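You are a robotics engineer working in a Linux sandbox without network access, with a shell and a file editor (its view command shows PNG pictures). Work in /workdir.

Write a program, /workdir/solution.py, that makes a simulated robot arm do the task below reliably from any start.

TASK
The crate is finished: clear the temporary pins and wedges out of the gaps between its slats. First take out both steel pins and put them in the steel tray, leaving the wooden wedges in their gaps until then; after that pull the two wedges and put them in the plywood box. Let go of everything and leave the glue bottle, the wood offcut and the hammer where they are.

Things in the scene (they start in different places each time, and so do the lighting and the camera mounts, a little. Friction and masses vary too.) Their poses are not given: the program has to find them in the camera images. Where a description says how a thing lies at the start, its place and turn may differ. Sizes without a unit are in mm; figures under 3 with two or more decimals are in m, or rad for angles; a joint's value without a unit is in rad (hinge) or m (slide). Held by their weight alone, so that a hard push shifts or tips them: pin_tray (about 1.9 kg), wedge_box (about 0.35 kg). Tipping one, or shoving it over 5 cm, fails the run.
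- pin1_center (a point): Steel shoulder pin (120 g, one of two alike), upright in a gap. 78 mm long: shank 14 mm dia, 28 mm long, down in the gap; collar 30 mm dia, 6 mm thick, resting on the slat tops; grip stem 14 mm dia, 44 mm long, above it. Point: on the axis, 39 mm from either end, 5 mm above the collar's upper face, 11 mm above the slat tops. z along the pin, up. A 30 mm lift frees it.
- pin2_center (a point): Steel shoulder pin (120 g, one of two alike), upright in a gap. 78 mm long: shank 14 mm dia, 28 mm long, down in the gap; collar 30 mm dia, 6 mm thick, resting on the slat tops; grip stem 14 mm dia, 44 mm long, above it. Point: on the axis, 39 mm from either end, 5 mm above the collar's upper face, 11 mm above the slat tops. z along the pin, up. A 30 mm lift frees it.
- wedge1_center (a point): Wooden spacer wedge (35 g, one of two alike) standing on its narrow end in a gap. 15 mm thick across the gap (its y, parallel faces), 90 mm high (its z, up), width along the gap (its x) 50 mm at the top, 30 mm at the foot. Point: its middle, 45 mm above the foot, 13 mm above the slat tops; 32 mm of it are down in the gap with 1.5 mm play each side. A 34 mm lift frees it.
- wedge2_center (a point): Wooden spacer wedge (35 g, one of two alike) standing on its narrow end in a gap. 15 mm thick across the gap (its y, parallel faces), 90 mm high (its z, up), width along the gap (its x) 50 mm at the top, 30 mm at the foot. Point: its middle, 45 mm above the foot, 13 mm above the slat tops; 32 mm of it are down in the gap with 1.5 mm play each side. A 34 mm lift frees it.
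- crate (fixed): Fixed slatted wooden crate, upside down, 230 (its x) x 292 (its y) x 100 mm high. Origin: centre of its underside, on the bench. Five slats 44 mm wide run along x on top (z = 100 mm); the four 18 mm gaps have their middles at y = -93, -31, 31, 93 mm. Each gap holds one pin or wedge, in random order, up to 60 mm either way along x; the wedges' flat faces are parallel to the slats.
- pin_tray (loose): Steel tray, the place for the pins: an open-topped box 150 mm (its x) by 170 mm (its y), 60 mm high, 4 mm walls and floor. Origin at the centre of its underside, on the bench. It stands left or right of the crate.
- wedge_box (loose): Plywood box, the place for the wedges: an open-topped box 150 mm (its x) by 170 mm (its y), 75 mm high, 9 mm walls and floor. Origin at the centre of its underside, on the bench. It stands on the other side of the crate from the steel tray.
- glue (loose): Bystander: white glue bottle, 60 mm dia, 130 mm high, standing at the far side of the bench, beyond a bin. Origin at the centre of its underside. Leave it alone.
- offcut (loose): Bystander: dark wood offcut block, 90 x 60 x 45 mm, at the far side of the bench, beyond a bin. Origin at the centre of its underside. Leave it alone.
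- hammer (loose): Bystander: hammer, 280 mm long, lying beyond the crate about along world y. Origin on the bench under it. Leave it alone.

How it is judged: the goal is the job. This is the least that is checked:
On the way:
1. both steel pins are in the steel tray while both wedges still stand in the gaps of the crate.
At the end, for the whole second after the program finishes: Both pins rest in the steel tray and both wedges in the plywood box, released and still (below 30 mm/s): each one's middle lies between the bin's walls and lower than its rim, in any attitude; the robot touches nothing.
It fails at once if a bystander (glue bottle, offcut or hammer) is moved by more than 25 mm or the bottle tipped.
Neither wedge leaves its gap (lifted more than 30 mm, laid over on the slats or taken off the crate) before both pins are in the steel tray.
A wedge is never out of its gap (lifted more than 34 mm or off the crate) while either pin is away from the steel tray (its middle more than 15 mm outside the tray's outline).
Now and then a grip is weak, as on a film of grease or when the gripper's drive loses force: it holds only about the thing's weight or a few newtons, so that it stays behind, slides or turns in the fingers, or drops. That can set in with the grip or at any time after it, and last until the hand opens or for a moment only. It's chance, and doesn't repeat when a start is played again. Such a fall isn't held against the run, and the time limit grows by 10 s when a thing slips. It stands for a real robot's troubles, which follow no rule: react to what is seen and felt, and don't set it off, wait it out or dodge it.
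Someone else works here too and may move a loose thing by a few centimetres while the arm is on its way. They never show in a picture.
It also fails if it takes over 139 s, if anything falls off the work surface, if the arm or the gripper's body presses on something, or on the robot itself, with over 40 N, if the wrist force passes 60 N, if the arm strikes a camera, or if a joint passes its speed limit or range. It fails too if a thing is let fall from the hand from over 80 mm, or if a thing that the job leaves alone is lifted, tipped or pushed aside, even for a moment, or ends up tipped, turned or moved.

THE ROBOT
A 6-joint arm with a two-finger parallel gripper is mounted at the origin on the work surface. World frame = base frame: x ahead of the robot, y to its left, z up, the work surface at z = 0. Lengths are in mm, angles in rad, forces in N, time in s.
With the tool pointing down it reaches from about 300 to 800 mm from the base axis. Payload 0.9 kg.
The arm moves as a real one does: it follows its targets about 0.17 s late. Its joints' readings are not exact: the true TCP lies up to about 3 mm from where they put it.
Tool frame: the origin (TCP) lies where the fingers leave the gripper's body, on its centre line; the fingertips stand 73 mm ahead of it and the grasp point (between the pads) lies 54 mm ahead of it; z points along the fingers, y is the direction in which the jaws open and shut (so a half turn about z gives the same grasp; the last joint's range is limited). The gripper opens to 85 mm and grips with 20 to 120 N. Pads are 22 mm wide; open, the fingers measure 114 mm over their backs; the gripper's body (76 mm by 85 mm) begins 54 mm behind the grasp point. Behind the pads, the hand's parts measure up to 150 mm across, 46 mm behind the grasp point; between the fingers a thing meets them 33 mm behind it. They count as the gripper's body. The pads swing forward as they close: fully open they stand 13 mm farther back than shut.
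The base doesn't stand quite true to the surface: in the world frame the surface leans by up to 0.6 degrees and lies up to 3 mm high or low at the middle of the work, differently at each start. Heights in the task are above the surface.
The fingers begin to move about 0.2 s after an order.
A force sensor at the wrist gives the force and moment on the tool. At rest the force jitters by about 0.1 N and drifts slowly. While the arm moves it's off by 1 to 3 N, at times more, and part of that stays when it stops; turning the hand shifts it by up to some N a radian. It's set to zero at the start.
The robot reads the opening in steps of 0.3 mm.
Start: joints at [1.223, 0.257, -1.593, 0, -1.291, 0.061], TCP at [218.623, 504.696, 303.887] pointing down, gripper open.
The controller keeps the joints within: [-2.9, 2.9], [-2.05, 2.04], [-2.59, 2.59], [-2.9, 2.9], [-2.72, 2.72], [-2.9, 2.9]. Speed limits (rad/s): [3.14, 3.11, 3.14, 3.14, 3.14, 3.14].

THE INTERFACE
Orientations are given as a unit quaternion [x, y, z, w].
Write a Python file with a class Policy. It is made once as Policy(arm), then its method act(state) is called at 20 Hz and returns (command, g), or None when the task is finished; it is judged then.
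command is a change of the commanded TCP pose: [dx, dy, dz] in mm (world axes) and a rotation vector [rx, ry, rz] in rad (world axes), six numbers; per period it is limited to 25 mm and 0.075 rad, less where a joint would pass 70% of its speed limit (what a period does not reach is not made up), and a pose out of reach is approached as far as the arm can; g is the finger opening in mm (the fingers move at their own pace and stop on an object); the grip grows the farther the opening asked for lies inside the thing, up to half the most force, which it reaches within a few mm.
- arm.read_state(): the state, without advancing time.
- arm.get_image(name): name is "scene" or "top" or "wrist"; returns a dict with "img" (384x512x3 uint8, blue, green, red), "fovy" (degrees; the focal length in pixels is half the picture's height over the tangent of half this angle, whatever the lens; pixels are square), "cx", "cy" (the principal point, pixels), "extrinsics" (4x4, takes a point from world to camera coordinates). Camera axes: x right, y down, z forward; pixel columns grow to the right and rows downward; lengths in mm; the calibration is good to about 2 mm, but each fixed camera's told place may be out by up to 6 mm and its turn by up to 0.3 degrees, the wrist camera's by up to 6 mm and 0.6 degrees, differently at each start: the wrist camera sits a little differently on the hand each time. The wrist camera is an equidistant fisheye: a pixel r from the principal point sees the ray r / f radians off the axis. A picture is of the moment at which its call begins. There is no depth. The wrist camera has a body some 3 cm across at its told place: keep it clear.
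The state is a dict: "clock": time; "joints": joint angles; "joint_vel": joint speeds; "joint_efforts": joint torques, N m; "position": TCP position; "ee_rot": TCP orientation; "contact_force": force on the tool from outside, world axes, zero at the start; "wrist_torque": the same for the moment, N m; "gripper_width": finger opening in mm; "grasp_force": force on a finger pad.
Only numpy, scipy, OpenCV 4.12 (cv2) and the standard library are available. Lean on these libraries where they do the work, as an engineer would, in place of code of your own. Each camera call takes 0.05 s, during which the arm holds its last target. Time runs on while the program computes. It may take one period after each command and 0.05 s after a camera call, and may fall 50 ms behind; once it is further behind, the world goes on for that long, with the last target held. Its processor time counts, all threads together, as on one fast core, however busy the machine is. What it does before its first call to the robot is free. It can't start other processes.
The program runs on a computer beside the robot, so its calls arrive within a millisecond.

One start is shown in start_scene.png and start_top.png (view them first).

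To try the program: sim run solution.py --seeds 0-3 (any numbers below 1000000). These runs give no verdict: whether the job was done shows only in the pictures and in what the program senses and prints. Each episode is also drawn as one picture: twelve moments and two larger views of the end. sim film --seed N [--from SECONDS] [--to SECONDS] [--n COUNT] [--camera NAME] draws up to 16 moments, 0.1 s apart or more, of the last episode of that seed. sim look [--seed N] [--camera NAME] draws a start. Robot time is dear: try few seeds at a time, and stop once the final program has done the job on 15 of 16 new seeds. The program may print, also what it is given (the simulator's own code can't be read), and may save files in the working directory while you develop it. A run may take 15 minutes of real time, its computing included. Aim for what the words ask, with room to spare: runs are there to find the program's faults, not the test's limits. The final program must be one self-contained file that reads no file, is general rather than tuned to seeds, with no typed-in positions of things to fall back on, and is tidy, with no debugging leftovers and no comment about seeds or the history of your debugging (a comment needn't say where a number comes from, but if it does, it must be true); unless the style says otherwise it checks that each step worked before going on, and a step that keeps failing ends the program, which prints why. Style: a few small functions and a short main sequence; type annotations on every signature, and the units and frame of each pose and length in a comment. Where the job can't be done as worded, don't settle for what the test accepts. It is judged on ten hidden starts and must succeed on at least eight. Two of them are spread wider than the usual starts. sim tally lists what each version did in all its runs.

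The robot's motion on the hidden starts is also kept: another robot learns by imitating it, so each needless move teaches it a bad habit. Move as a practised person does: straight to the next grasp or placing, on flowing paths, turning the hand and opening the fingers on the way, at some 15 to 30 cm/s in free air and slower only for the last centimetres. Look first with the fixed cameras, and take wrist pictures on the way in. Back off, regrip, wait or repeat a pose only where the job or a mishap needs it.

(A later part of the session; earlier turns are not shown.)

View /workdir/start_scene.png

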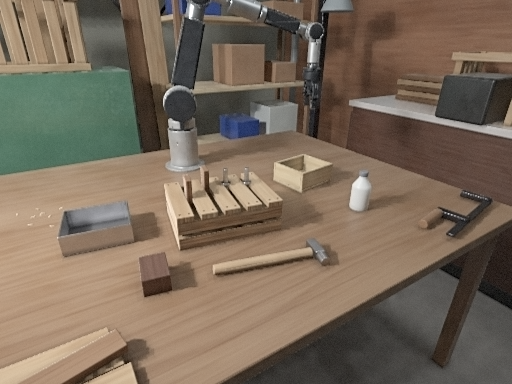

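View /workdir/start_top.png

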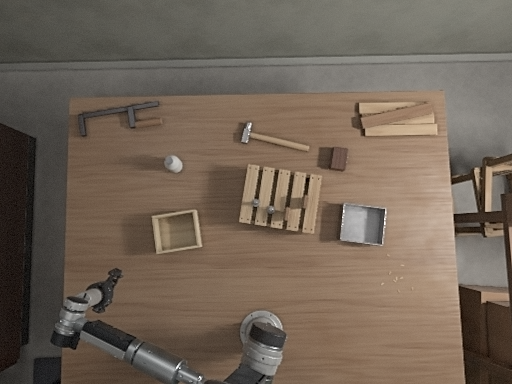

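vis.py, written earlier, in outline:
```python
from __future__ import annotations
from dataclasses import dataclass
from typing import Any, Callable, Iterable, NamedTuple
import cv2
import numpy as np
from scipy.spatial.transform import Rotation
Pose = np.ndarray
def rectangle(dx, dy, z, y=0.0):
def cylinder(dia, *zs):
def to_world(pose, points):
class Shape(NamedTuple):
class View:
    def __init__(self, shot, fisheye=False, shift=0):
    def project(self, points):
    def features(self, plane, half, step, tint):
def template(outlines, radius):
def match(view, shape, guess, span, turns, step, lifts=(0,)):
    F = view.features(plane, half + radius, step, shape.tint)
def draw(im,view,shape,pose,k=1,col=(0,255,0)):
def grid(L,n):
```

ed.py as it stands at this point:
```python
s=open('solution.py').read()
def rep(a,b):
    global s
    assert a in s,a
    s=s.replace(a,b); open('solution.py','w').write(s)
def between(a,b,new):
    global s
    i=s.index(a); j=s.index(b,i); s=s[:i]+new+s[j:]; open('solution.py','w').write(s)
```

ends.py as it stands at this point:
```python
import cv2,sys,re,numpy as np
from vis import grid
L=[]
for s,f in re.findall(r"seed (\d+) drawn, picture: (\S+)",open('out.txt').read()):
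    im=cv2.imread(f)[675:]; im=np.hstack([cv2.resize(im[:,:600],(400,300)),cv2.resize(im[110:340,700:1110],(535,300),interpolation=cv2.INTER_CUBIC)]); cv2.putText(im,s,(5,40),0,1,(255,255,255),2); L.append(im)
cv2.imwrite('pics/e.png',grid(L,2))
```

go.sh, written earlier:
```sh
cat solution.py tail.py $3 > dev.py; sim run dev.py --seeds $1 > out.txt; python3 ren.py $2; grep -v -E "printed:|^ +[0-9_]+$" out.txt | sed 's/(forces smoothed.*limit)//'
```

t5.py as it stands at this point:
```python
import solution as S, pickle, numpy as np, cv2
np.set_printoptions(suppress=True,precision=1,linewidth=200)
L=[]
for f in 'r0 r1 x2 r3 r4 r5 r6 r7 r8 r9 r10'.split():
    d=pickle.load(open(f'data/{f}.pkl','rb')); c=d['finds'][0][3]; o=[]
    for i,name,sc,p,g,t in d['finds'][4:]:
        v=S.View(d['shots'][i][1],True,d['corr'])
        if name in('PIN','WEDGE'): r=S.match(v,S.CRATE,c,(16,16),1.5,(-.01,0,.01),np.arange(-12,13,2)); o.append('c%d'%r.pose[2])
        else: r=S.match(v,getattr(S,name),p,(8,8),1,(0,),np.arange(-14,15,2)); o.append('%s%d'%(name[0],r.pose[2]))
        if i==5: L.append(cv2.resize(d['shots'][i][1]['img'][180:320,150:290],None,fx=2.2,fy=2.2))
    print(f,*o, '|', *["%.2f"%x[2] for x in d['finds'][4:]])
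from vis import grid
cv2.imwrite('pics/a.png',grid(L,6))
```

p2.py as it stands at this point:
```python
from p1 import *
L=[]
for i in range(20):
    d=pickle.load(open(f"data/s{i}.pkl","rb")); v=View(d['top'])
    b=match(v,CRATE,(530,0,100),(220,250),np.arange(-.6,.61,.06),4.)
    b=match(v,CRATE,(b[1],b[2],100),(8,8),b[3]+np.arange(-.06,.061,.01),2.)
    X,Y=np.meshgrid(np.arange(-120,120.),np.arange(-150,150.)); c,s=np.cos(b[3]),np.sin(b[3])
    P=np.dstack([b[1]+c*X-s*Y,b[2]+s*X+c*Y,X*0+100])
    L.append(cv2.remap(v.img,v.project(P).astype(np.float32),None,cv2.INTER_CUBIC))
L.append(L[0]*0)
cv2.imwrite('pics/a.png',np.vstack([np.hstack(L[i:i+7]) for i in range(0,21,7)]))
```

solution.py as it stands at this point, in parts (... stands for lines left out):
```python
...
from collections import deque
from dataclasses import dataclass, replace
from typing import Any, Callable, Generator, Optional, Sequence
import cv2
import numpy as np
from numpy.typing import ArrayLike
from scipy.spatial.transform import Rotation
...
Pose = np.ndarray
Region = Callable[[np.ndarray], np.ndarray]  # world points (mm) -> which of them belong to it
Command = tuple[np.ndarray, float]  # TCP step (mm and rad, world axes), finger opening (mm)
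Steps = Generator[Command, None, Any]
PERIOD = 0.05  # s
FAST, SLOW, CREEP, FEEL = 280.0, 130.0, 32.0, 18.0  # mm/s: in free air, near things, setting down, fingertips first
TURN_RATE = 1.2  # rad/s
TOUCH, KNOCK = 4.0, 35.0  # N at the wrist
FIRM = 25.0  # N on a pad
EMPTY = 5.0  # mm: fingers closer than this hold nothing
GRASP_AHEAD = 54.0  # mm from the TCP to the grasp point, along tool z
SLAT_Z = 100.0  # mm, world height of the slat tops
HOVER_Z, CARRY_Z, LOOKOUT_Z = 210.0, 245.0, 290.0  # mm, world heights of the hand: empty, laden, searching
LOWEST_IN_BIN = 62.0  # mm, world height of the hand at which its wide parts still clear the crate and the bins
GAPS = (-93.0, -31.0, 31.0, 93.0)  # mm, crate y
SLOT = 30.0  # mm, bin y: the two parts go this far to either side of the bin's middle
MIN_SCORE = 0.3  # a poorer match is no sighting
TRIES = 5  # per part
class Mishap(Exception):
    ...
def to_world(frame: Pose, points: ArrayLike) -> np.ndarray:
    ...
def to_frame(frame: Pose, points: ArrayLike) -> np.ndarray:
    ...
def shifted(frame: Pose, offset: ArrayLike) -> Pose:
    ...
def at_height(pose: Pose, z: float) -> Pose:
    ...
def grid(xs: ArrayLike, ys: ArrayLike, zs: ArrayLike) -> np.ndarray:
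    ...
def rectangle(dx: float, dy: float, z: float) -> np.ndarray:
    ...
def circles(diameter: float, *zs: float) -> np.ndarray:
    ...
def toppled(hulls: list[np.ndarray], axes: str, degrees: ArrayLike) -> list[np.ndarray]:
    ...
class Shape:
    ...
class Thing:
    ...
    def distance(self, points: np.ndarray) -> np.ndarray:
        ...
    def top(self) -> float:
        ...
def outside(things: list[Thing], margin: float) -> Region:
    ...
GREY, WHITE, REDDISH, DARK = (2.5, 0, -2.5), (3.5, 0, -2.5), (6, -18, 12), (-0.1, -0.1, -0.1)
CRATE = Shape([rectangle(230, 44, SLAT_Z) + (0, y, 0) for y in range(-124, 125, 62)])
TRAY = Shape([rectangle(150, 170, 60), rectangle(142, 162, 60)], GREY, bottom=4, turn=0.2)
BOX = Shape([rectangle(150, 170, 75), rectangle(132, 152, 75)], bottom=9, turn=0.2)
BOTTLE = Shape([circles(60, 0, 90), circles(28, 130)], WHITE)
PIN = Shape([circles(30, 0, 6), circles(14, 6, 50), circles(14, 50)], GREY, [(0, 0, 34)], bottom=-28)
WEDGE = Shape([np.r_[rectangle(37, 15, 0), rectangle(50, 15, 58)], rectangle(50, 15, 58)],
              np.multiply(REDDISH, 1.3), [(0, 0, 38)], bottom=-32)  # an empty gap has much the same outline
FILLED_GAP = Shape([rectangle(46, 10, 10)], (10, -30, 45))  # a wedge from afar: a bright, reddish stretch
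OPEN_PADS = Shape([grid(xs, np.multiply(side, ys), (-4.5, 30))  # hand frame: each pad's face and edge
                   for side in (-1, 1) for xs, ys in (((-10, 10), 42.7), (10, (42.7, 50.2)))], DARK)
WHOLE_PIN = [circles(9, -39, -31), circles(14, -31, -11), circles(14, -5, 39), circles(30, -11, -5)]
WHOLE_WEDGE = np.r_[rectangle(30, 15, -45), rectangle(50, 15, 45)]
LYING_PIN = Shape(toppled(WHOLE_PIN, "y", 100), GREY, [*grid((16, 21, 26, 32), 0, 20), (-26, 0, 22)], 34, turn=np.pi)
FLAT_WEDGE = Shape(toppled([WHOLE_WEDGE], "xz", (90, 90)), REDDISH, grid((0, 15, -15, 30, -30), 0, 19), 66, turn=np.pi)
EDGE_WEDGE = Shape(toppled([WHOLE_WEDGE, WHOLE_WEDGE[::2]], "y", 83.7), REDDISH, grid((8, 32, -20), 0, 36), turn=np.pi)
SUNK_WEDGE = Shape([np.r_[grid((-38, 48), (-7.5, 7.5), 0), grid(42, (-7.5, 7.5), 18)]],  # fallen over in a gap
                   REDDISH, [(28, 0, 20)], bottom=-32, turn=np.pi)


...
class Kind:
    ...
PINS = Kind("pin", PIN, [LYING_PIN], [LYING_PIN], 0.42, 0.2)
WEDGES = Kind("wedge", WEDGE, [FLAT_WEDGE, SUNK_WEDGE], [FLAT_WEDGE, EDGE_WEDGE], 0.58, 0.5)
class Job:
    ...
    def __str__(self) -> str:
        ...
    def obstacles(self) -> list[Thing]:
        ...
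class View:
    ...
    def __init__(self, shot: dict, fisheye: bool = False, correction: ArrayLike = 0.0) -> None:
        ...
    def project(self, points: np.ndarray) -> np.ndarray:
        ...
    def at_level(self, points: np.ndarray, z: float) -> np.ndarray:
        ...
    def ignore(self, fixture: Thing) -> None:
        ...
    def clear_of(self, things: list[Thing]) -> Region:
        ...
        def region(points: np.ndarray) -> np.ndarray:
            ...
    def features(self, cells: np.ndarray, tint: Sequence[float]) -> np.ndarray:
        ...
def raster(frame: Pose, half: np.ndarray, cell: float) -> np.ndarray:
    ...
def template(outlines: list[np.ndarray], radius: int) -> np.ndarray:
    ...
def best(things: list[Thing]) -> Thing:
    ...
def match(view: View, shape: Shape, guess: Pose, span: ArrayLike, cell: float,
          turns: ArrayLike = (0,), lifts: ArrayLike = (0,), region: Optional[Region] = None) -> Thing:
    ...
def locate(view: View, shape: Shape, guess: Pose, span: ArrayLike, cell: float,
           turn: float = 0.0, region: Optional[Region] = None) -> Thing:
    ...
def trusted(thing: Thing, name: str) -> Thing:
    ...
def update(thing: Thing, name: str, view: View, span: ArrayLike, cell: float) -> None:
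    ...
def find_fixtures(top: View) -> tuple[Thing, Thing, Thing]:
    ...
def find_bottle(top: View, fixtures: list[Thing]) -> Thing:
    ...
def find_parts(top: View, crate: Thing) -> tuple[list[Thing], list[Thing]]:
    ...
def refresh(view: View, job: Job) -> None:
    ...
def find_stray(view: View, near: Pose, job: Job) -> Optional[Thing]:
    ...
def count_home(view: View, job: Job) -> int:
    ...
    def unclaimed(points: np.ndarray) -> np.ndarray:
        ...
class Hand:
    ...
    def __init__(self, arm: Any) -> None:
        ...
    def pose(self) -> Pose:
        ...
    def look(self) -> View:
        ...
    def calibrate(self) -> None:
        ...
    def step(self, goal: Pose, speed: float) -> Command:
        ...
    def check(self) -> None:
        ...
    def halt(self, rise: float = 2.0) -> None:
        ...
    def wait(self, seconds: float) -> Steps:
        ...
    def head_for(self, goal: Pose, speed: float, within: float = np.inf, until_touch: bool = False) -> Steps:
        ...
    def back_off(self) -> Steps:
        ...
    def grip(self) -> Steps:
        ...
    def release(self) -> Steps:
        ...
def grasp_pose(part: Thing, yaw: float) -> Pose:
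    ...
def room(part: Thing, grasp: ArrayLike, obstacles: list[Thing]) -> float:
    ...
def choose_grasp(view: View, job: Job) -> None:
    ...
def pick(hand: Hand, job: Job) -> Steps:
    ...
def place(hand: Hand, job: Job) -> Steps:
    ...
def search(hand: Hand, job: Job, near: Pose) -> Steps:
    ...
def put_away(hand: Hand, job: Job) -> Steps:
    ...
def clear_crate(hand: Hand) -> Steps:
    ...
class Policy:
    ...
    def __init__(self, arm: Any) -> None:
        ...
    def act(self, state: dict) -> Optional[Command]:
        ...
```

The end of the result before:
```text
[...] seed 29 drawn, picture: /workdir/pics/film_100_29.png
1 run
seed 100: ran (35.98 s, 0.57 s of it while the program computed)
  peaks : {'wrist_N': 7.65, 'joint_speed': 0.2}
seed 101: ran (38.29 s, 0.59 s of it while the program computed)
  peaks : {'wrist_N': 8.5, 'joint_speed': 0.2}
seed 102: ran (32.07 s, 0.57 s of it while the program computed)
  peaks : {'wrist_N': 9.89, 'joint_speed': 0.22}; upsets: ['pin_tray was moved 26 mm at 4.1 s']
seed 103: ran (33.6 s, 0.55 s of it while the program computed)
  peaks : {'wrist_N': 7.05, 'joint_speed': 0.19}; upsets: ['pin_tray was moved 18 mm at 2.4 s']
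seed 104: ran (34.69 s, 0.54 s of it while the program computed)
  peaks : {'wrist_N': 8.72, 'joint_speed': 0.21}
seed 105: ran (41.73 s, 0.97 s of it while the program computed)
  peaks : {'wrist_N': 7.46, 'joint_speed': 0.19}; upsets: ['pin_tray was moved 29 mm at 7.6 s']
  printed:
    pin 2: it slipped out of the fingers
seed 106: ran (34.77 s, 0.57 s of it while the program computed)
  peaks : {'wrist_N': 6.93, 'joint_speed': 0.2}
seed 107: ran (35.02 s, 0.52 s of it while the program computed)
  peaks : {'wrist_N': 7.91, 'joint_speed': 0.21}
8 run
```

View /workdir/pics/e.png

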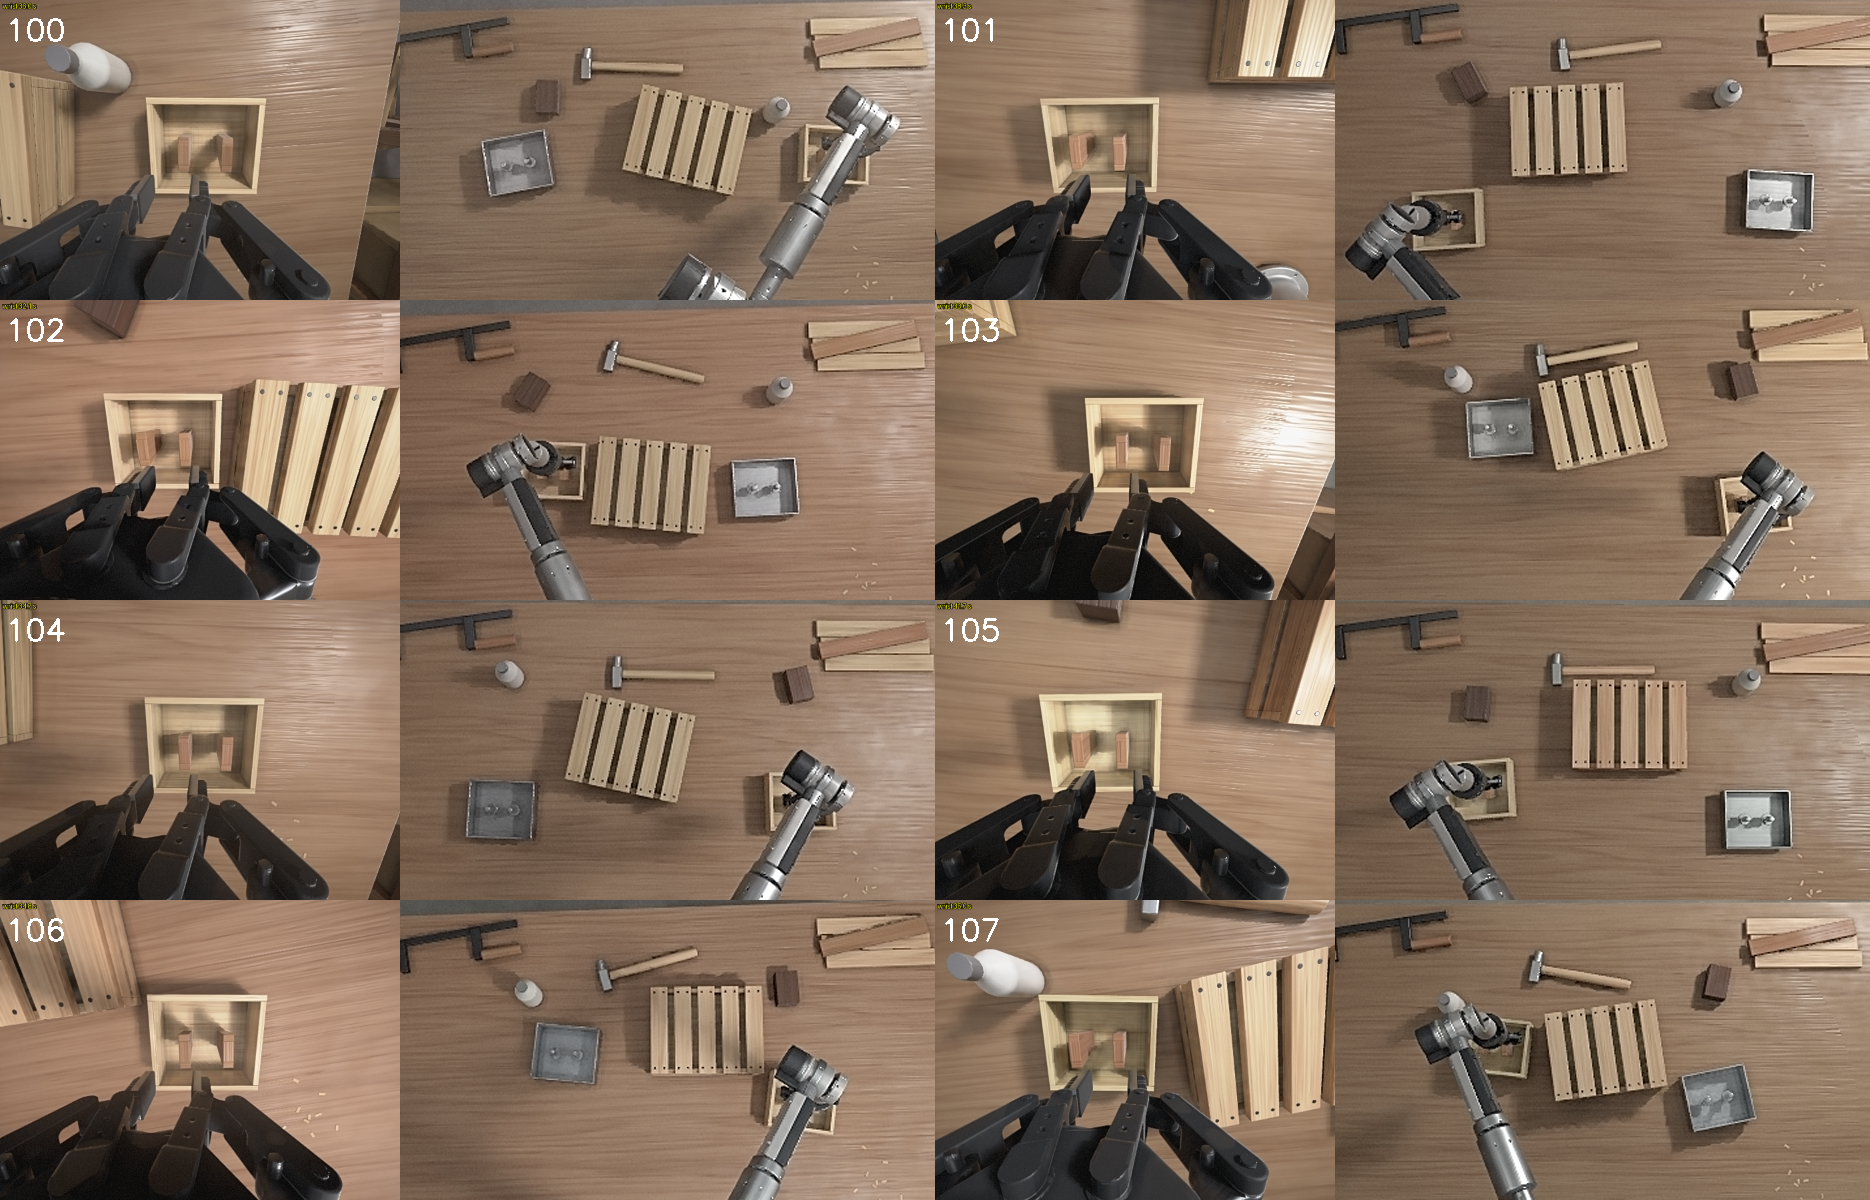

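```bash
cd /workdir; cat > t10.py <<'E'
import solution as S, pickle, numpy as np, cv2
from vis import draw,grid
L=[]
for f in ('i27','i29','i24'):
    d=pickle.load(open(f'data/{f}.pkl','rb')); top=S.View(d['shots'][0][1]); c,t,b=S.find_fixtures(top); i=len(d['shots'])-3
    p=[x for x in d['finds'] if x[0]==i and x[1]=='LYING_PIN'][0][3]
    J=S.Job(S.PINS,S.Thing(S.LYING_PIN,p,1),t,1,c,S.find_bottle(top,[c,t,b]),[]); v=S.View(d['shots'][i][1],True,d['corr']); S.refresh(v,J)
    for g in S.LYING_PIN.grasps: print(f,g,[round(S.room(J.part,g,[o]),1) for o in J.obstacles()])
    im=v.image.copy()
    for o in J.obstacles()+[J.part]: draw(im,v,o.shape,o.pose)
    L.append(im)
cv2.imwrite('pics/a.png',grid(L,3))
E
python3 t10.py | sed 's/np.float64//g'
```

View /workdir/pics/a.png

```text
i27 [16.  0. 20.] [(111.3), (-15.0), (157.4)]
i27 [21.  0. 20.] [(116.2), (-15.9), (158.8)]
i27 [26.  0. 20.] [(121.1), (-16.8), (160.3)]
i27 [32.  0. 20.] [(127.0), (-17.9), (162.1)]
i27 (-26, 0, 22) [(70.3), (-13.0), (150.9)]
i29 [16.  0. 20.] [(25.5), (-15.0), (539.0)]
i29 [21.  0. 20.] [(29.0), (-15.0), (542.0)]
i29 [26.  0. 20.] [(32.5), (-15.0), (545.1)]
i29 [32.  0. 20.] [(36.7), (-15.0), (548.7)]
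i29 (-26, 0, 22) [(-3.8), (8.0), (513.5)]
i24 [16.  0. 20.] [(-22.4), (-7.5), (213.8)]
i24 [21.  0. 20.] [(-27.4), (-7.4), (208.9)]
i24 [26.  0. 20.] [(-32.3), (-7.4), (203.9)]
i24 [32.  0. 20.] [(-34.0), (-7.3), (198.0)]
i24 (-26, 0, 22) [(6.3), (-8.0), (255.3)]
```

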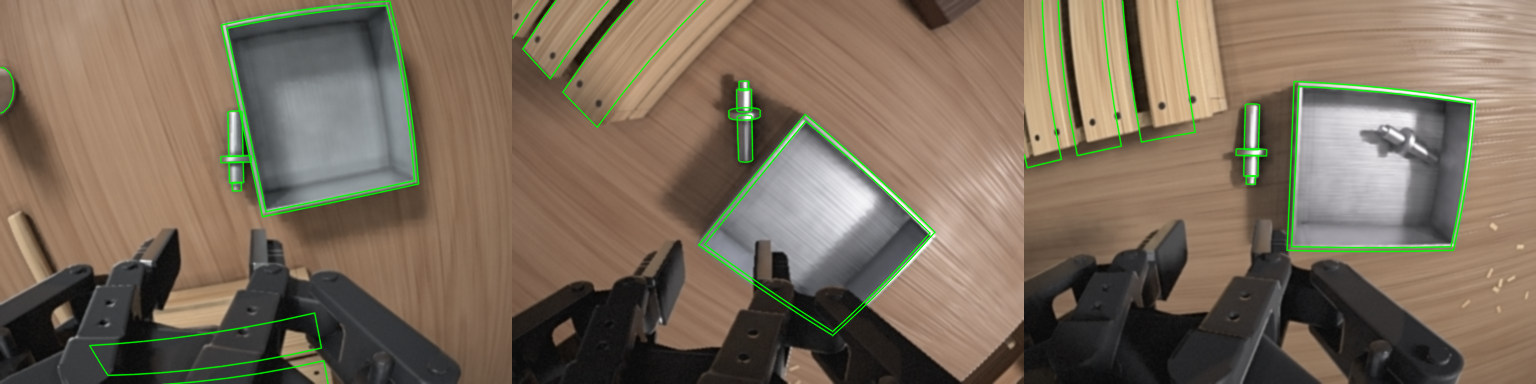

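```bash
cd /workdir; python3 - <<'E'
from ed import *
rep("(-26, 0, 22)], 34,","(-25, 0, 22)], 28,")
E
sh go.sh 32-33 i inj.py; python3 ends.py; sed -n 296,352p solution.py; awk 'length>120' solution.py
```

View /workdir/pics/e.png

```text
seed 32: ran (73.2 s, 4.3 s of it while the program computed)
  peaks : {'wrist_N': 19.26, 'joint_speed': 0.46}
    pin 1: it slipped out of the fingers
      found 8.0 (['LYING_PIN'], array([563.88, 242.65,   0.  ,   0.11]), 0.72, array([16.,  0., 20.]))
    done pin 1 18.6
    pin 2: it slipped out of the fingers
      found 25.3 (['LYING_PIN'], array([503.18, 325.81,   0.  ,   2.27]), 0.66, array([16.,  0., 20.]))
    done pin 2 36.0
    wedge 1: it slipped out of the fingers
      found 42.2 (['FLAT_WEDGE'], array([ 656.73, -279.59,    0.  ,    1.4 ]), 1.06, array([ 0.,  0., 19.]))
    done wedge 1 54.5
    wedge 2: it slipped out of the fingers
      found 60.4 (['FLAT_WEDGE'], array([ 517.88, -245.56,    0.  ,    2.21]), 1.06, array([ 0.,  0., 19.]))
    done wedge 2 71.3
seed 33: ran (20.76 s, 4.01 s of it while the program computed)
  peaks : {'wrist_N': 5.23, 'joint_speed': 0.2}
    pin 1: it slipped out of the fingers
      found 9.1 (['LYING_PIN'], array([ 449.69, -230.69,    0.  ,    3.09]), 0.69, array([16.,  0., 20.]))
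    pin 1: it lies where the hand has no room
      found 12.0 (['LYING_PIN'], array([ 448.81, -232.28,    0.  ,    3.07]), 0.85, array([16.,  0., 20.]))
    pin 1: it lies where the hand has no room
      found 14.6 (['LYING_PIN'], array([ 448.28, -231.41,    0.  ,   -3.22]), 0.84, array([16.,  0., 20.]))
    pin 1: it lies where the hand has no room
      found 17.3 (['LYING_PIN'], array([ 448.98, -231.92,    0.  ,    3.08]), 0.83, array([16.,  0., 20.]))
    pin 1: it lies where the hand has no room
    Stopped: pin 1 is not in its bin after 5 tries
seed 32 drawn, picture: /workdir/pics/film_110_32.png
seed 33 drawn, picture: /workdir/pics/film_110_33.png
2 run
    thing.pose = trusted(locate(view, thing.shape, thing.pose, span, cell, thing.shape.turn), name).pose


def find_fixtures(top: View) -> tuple[Thing, Thing, Thing]:
    """The crate, the tray and the box, searched for over the bench within the arm's reach (mm, world)."""
    crate = trusted(locate(top, CRATE, np.array([550.0, 0, 0, 0]), (250, 280), 4, 0.8), "the crate")
    sides = [np.array([490.0, y, 0, 0]) for y in (-350, 350)]
    trays, boxes = ([locate(top, shape, side, (290, 270), 4, 0.6, outside([crate], 50))
                     for side in sides] for shape in (TRAY, BOX))
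    tray, box = max(zip(trays, reversed(boxes)), key=lambda pair: pair[0].score + pair[1].score)
    return crate, trusted(tray, "the steel tray"), trusted(box, "the plywood box")


def find_bottle(top: View, fixtures: list[Thing]) -> Thing:
    """The glue bottle, searched for on both far sides of the bench (mm, world)."""
    return best([locate(top, BOTTLE, np.array([750.0, y, 0, 0]), (200, 220), 4, region=outside(fixtures, 20))
                 for y in (-350, 350)])


def find_parts(top: View, crate: Thing) -> tuple[list[Thing], list[Thing]]:
    """The pins, in the two gaps that look most like holding one, and the wedges in the other two."""
    gaps = [shifted(crate.pose, (0, y, SLAT_Z)) for y in GAPS]
    pins = [match(top, PIN, gap, (76, 2), 2) for gap in gaps]
    order = np.argsort([pin.score for pin in pins])
    wedges = [replace(match(top, FILLED_GAP, gaps[i], (66, 0), 2), shape=WEDGE) for i in order[:2]]
    return [pins[i] for i in order[2:]], wedges


def refresh(view: View, job: Job) -> None:
    """Renew the poses of the things around a part, as far as they show well in a picture."""
    for thing in (job.crate, job.home, *job.waiting):
        span, cell = ((30, 20), 1.5) if thing in job.waiting else ((40, 40), 3)  # mm
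        seen = locate(view, thing.shape, thing.pose, span, cell, thing.shape.turn)
        if seen.score > 0.6:
            thing.pose = seen.pose


def find_stray(view: View, near: Pose, job: Job) -> Optional[Thing]:
    """A lost part: on the crate, on the bench around a pose, or else, if only faintly, where it was before."""
    slats, bench = view.clear_of(job.waiting), view.clear_of(job.obstacles())
    stray = best([locate(view, shape, at_height(job.crate.pose, SLAT_Z), (120, 150), 2, shape.turn, slats)
                  for shape in (job.kind.upright, *job.kind.on_crate)] +
                 [locate(view, shape, at_height(near, 0), (220, 220), 2.5, shape.turn, bench)
                  for shape in job.kind.on_bench])
    if stray.score > job.kind.stray_score:
        return stray
    stayed = locate(view, job.kind.upright, job.part.pose, (10, 4), 1.5, region=slats)
    return stayed if job.part.shape is job.kind.upright and stayed.score > 0.35 else None


def count_home(view: View, job: Job) -> int:
    """How many parts are seen in the bin, up to the number that should be there."""
    found: list[Thing] = []

    def unclaimed(points: np.ndarray) -> np.ndarray:
        return (job.home.distance(points) < -16) & view.clear_of(found)(points)
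```

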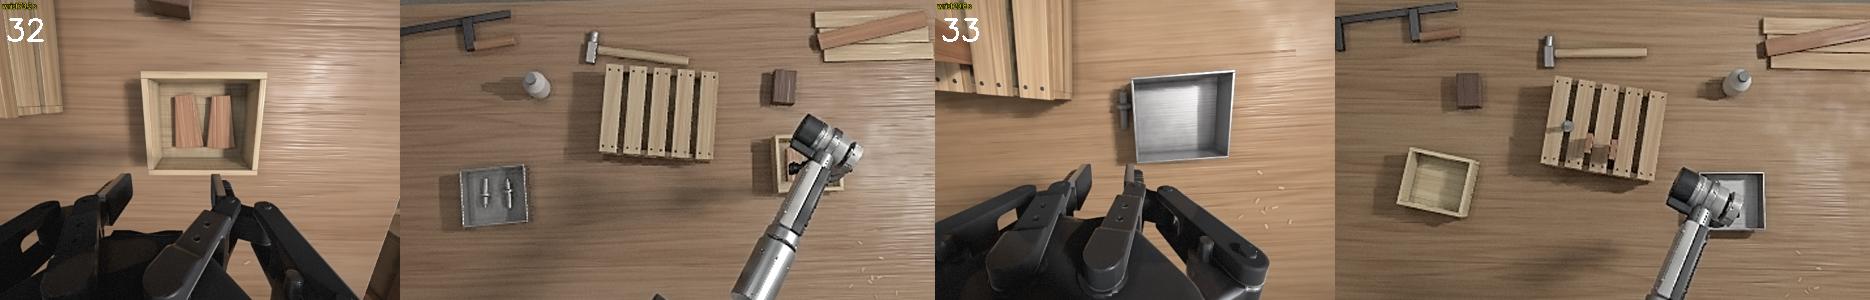

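```bash
cd /workdir; md5sum solution.py; sim run solution.py --seeds 200-207 > out.txt; sed 's/(forces smoothed.*limit)//' out.txt | grep -v drawn; python3 ends.py; cp pics/e.png pics/e1.png; cp out.txt out1.txt; sim run solution.py --seeds 208-215 > out.txt; sed 's/(forces smoothed.*limit)//' out.txt | grep -v drawn; python3 ends.py; grep -h drawn out1.txt out.txt | sed -n '1p;9p'
```

View /workdir/pics/e1.png

View /workdir/pics/e.png

```text
fdefe5b5700abf945a1f4e49b43be2f1  solution.py
seed 200: ran (34.95 s, 0.55 s of it while the program computed)
  peaks : {'wrist_N': 7.11, 'joint_speed': 0.2}
seed 201: ran (38.12 s, 1.02 s of it while the program computed)
  peaks : {'wrist_N': 7.44, 'joint_speed': 0.18}
  printed:
    pin 1: it slipped out of the fingers
seed 202: ran (33.84 s, 0.54 s of it while the program computed)
  peaks : {'wrist_N': 8.19, 'joint_speed': 0.2}
seed 203: ran (34.81 s, 0.56 s of it while the program computed)
  peaks : {'wrist_N': 5.62, 'joint_speed': 0.18}; upsets: ['pin_tray was moved 23 mm at 6.9 s']
seed 204: ran (35.67 s, 0.57 s of it while the program computed)
  peaks : {'wrist_N': 6.06, 'joint_speed': 0.2}
seed 205: ran (33.68 s, 0.53 s of it while the program computed)
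  peaks : {'wrist_N': 7.39, 'joint_speed': 0.2}; upsets: ['pin_tray was moved 21 mm at 6.8 s']
seed 206: ran (40.21 s, 1.01 s of it while the program computed)
  peaks : {'wrist_N': 7.85, 'joint_speed': 0.21}; upsets: ['pin_tray was moved 22 mm at 11.0 s']
  printed:
    pin 1: it slipped out of the fingers
seed 207: ran (35.69 s, 0.49 s of it while the program computed)
  peaks : {'wrist_N': 8.15, 'joint_speed': 0.19}; upsets: ['pin_tray was moved 16 mm at 6.3 s']
8 run
seed 208: ran (41.69 s, 0.99 s of it while the program computed)
  peaks : {'wrist_N': 7.42, 'joint_speed': 0.21}
  printed:
    pin 1: it slipped out of the fingers
seed 209: ran (34.93 s, 0.53 s of it while the program computed)
  peaks : {'wrist_N': 7.69, 'joint_speed': 0.27}
seed 210: ran (37.63 s, 0.53 s of it while the program computed)
  peaks : {'wrist_N': 7.56, 'joint_speed': 0.19}; upsets: ['pin_tray was moved 23 mm at 7.3 s']
seed 211: ran (37.57 s, 0.52 s of it while the program computed)
  peaks : {'wrist_N': 8.31, 'joint_speed': 0.2}; upsets: ['pin_tray was moved 22 mm at 7.3 s']
seed 212: ran (34.63 s, 0.53 s of it while the program computed)
  peaks : {'wrist_N': 7.97, 'joint_speed': 0.19}
seed 213: ran (43.83 s, 2.48 s of it while the program computed)
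  peaks : {'wrist_N': 6.37, 'joint_speed': 0.2}
  printed:
    wedge 1: it slipped out of the fingers
    wedge 1: it slipped out of the fingers
seed 214: ran (37.83 s, 0.53 s of it while the program computed)
  peaks : {'wrist_N': 7.35, 'joint_speed': 0.24}; upsets: ['pin_tray was moved 24 mm at 6.8 s']
seed 215: ran (36.3 s, 0.6 s of it while the program computed)
  peaks : {'wrist_N': 6.4, 'joint_speed': 0.21}; upsets: ['pin_tray was moved 25 mm at 6.9 s']
8 run
seed 200 drawn, picture: /workdir/pics/film_118_200.png
seed 208 drawn, picture: /workdir/pics/film_126_208.png
```

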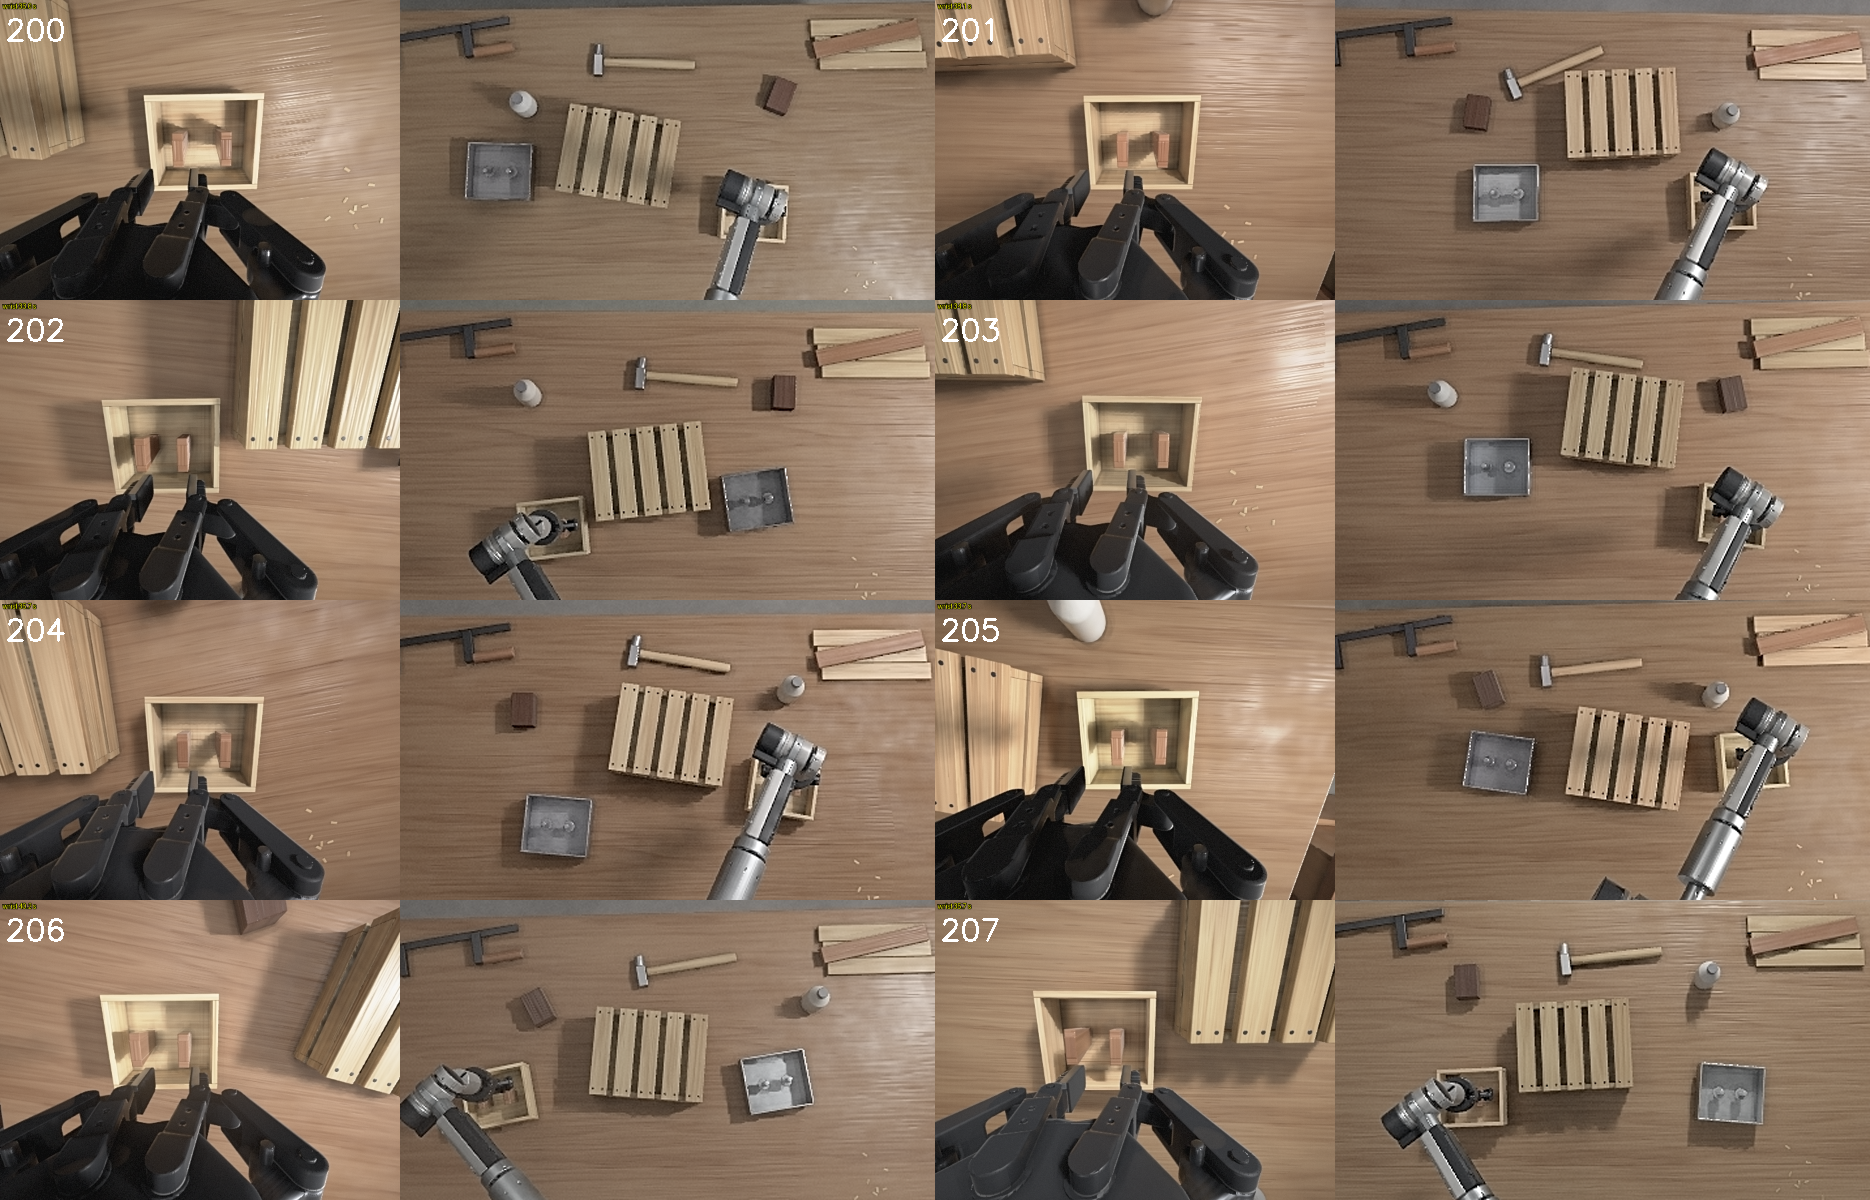

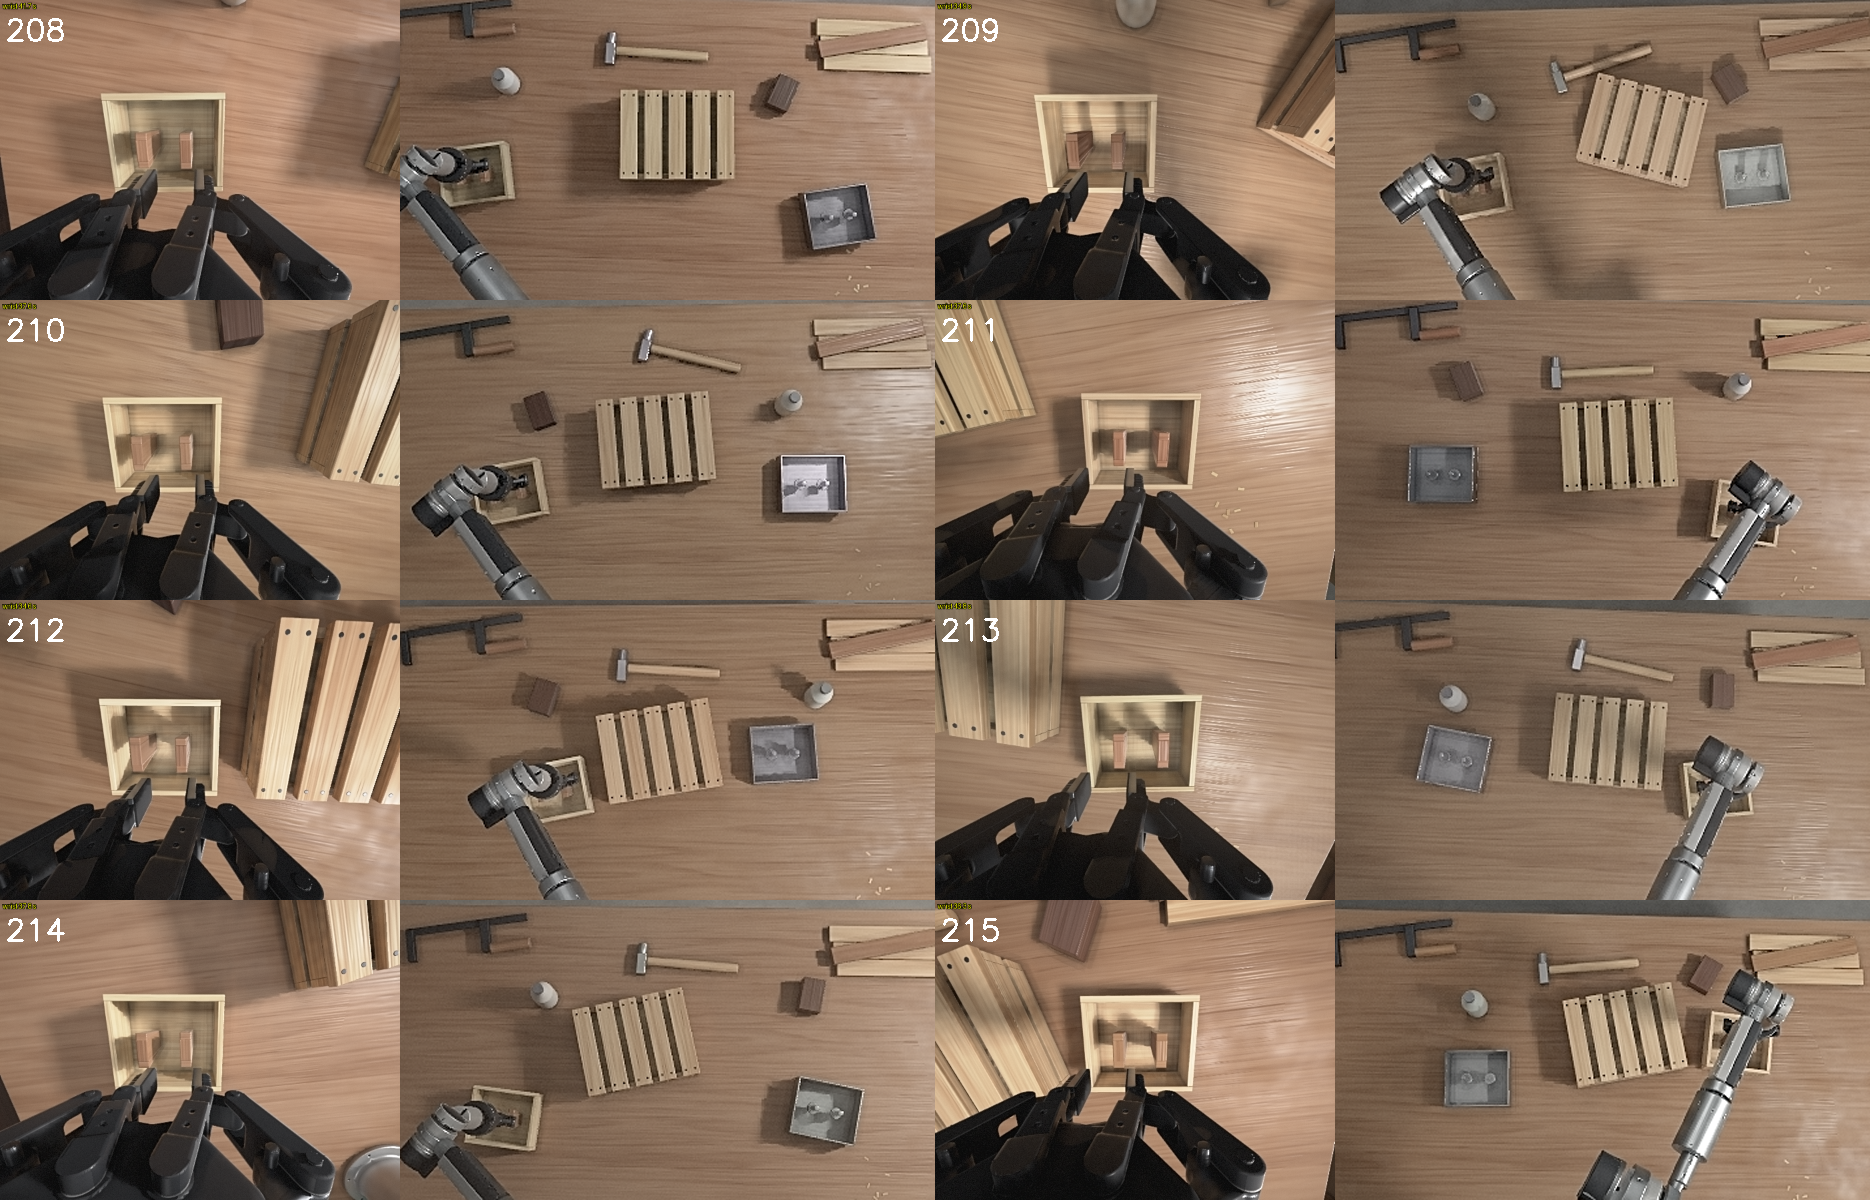

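View /workdir/pics/film_126_213.png

```bash
cd /workdir; sim tally | tail -30 | cut -c1-220; md5sum solution.py; grep -n -i -E "seed|pickle|open\(|debug" solution.py; wc -l solution.py
```

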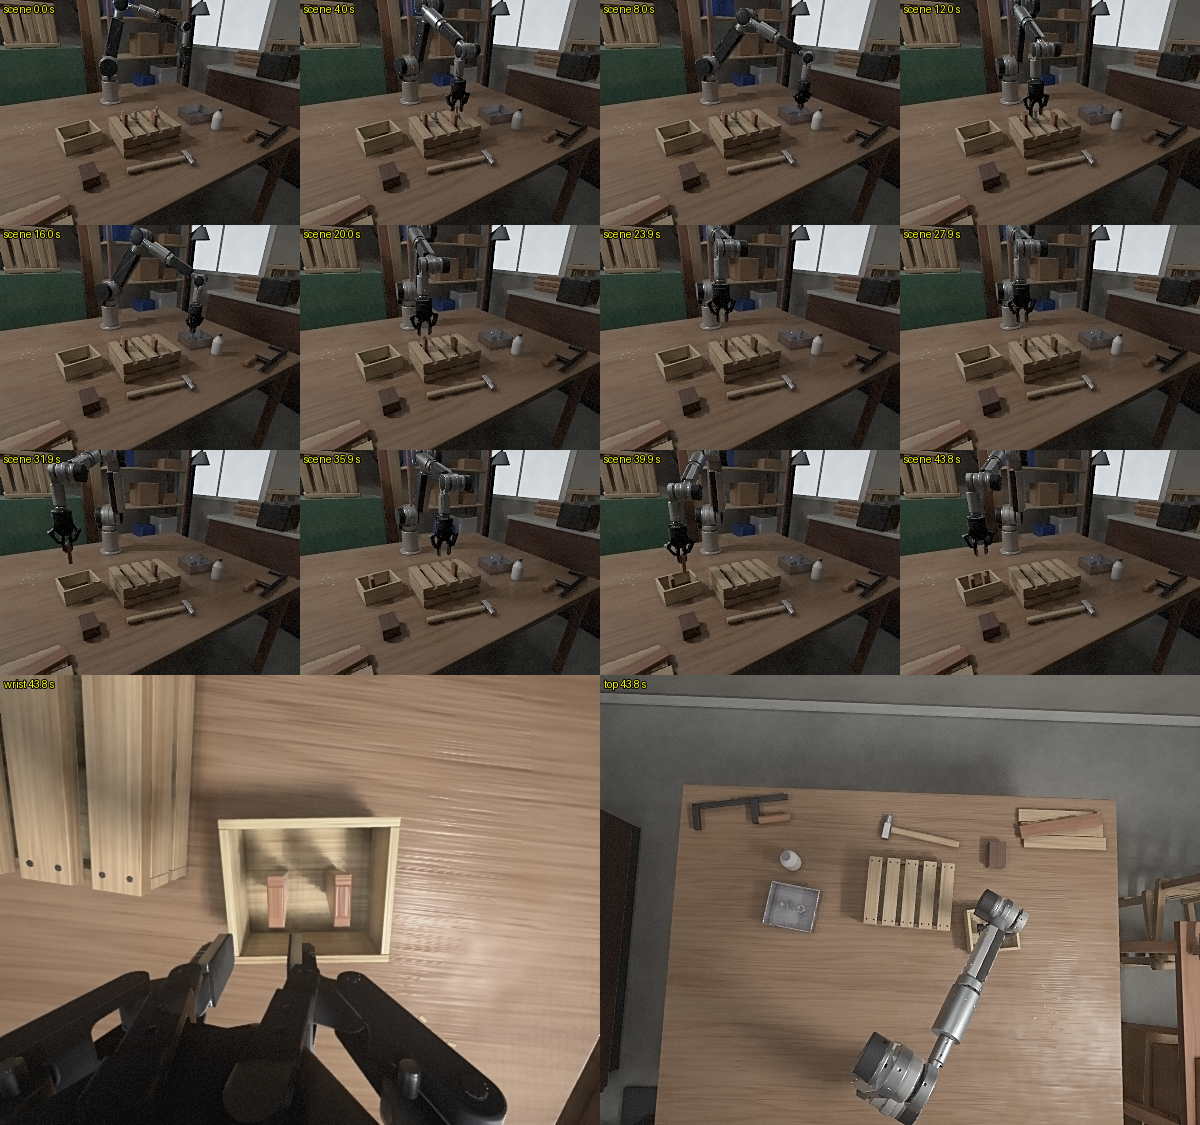

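```text
versions 1-2: 66 runs
version 3, dev.py: 2 runs, on seeds 0-1; peak wrist force 6 N, highest fall 0 mm, largest shift of a thing to be left alone 0 mm
version 4, dev.py: 1 runs, on seeds 2; peak wrist force 35 N, highest fall 0 mm, largest shift of a thing to be left alone 0 mm
version 5, dev.py: 8 runs, on seeds 3-10; peak wrist force 48 N, highest fall 1 mm, largest shift of a thing to be left alone 0 mm
version 6, dev.py: 8 runs, on seeds 11-18; peak wrist force 28 N, highest fall 213 mm, largest shift of a thing to be left alone 0 mm
version 7, dev.py: 1 runs, on seeds 4; peak wrist force 35 N, highest fall 0 mm, largest shift of a thing to be left alone 0 mm
version 8, dev.py: 4 runs, on seeds 20-23; peak wrist force 24 N, highest fall 156 mm, largest shift of a thing to be left alone 0 mm
version 9, dev.py: 4 runs, on seeds 23-26; peak wrist force 37 N, highest fall 152 mm, largest shift of a thing to be left alone 8 mm
version 10, dev.py: 4 runs, on seeds 27-30; peak wrist force 43 N, highest fall 256 mm, largest shift of a thing to be left alone 0 mm
version 11, dev.py: 2 runs, on seeds 27,29; peak wrist force 9 N, highest fall 155 mm, largest shift of a thing to be left alone 0 mm
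version 12, solution.py: 8 runs, on seeds 100-107; peak wrist force 10 N, highest fall 2 mm, largest shift of a thing to be left alone 0 mm
version 13, dev.py: 2 runs, on seeds 32-33; peak wrist force 19 N, highest fall 156 mm, largest shift of a thing to be left alone 0 mm
version 14, solution.py as it stands: 16 runs, on seeds 200-215; peak wrist force 8 N, highest fall 3 mm, largest shift of a thing to be left alone 0 mm
fdefe5b5700abf945a1f4e49b43be2f1  solution.py
607 solution.py
```

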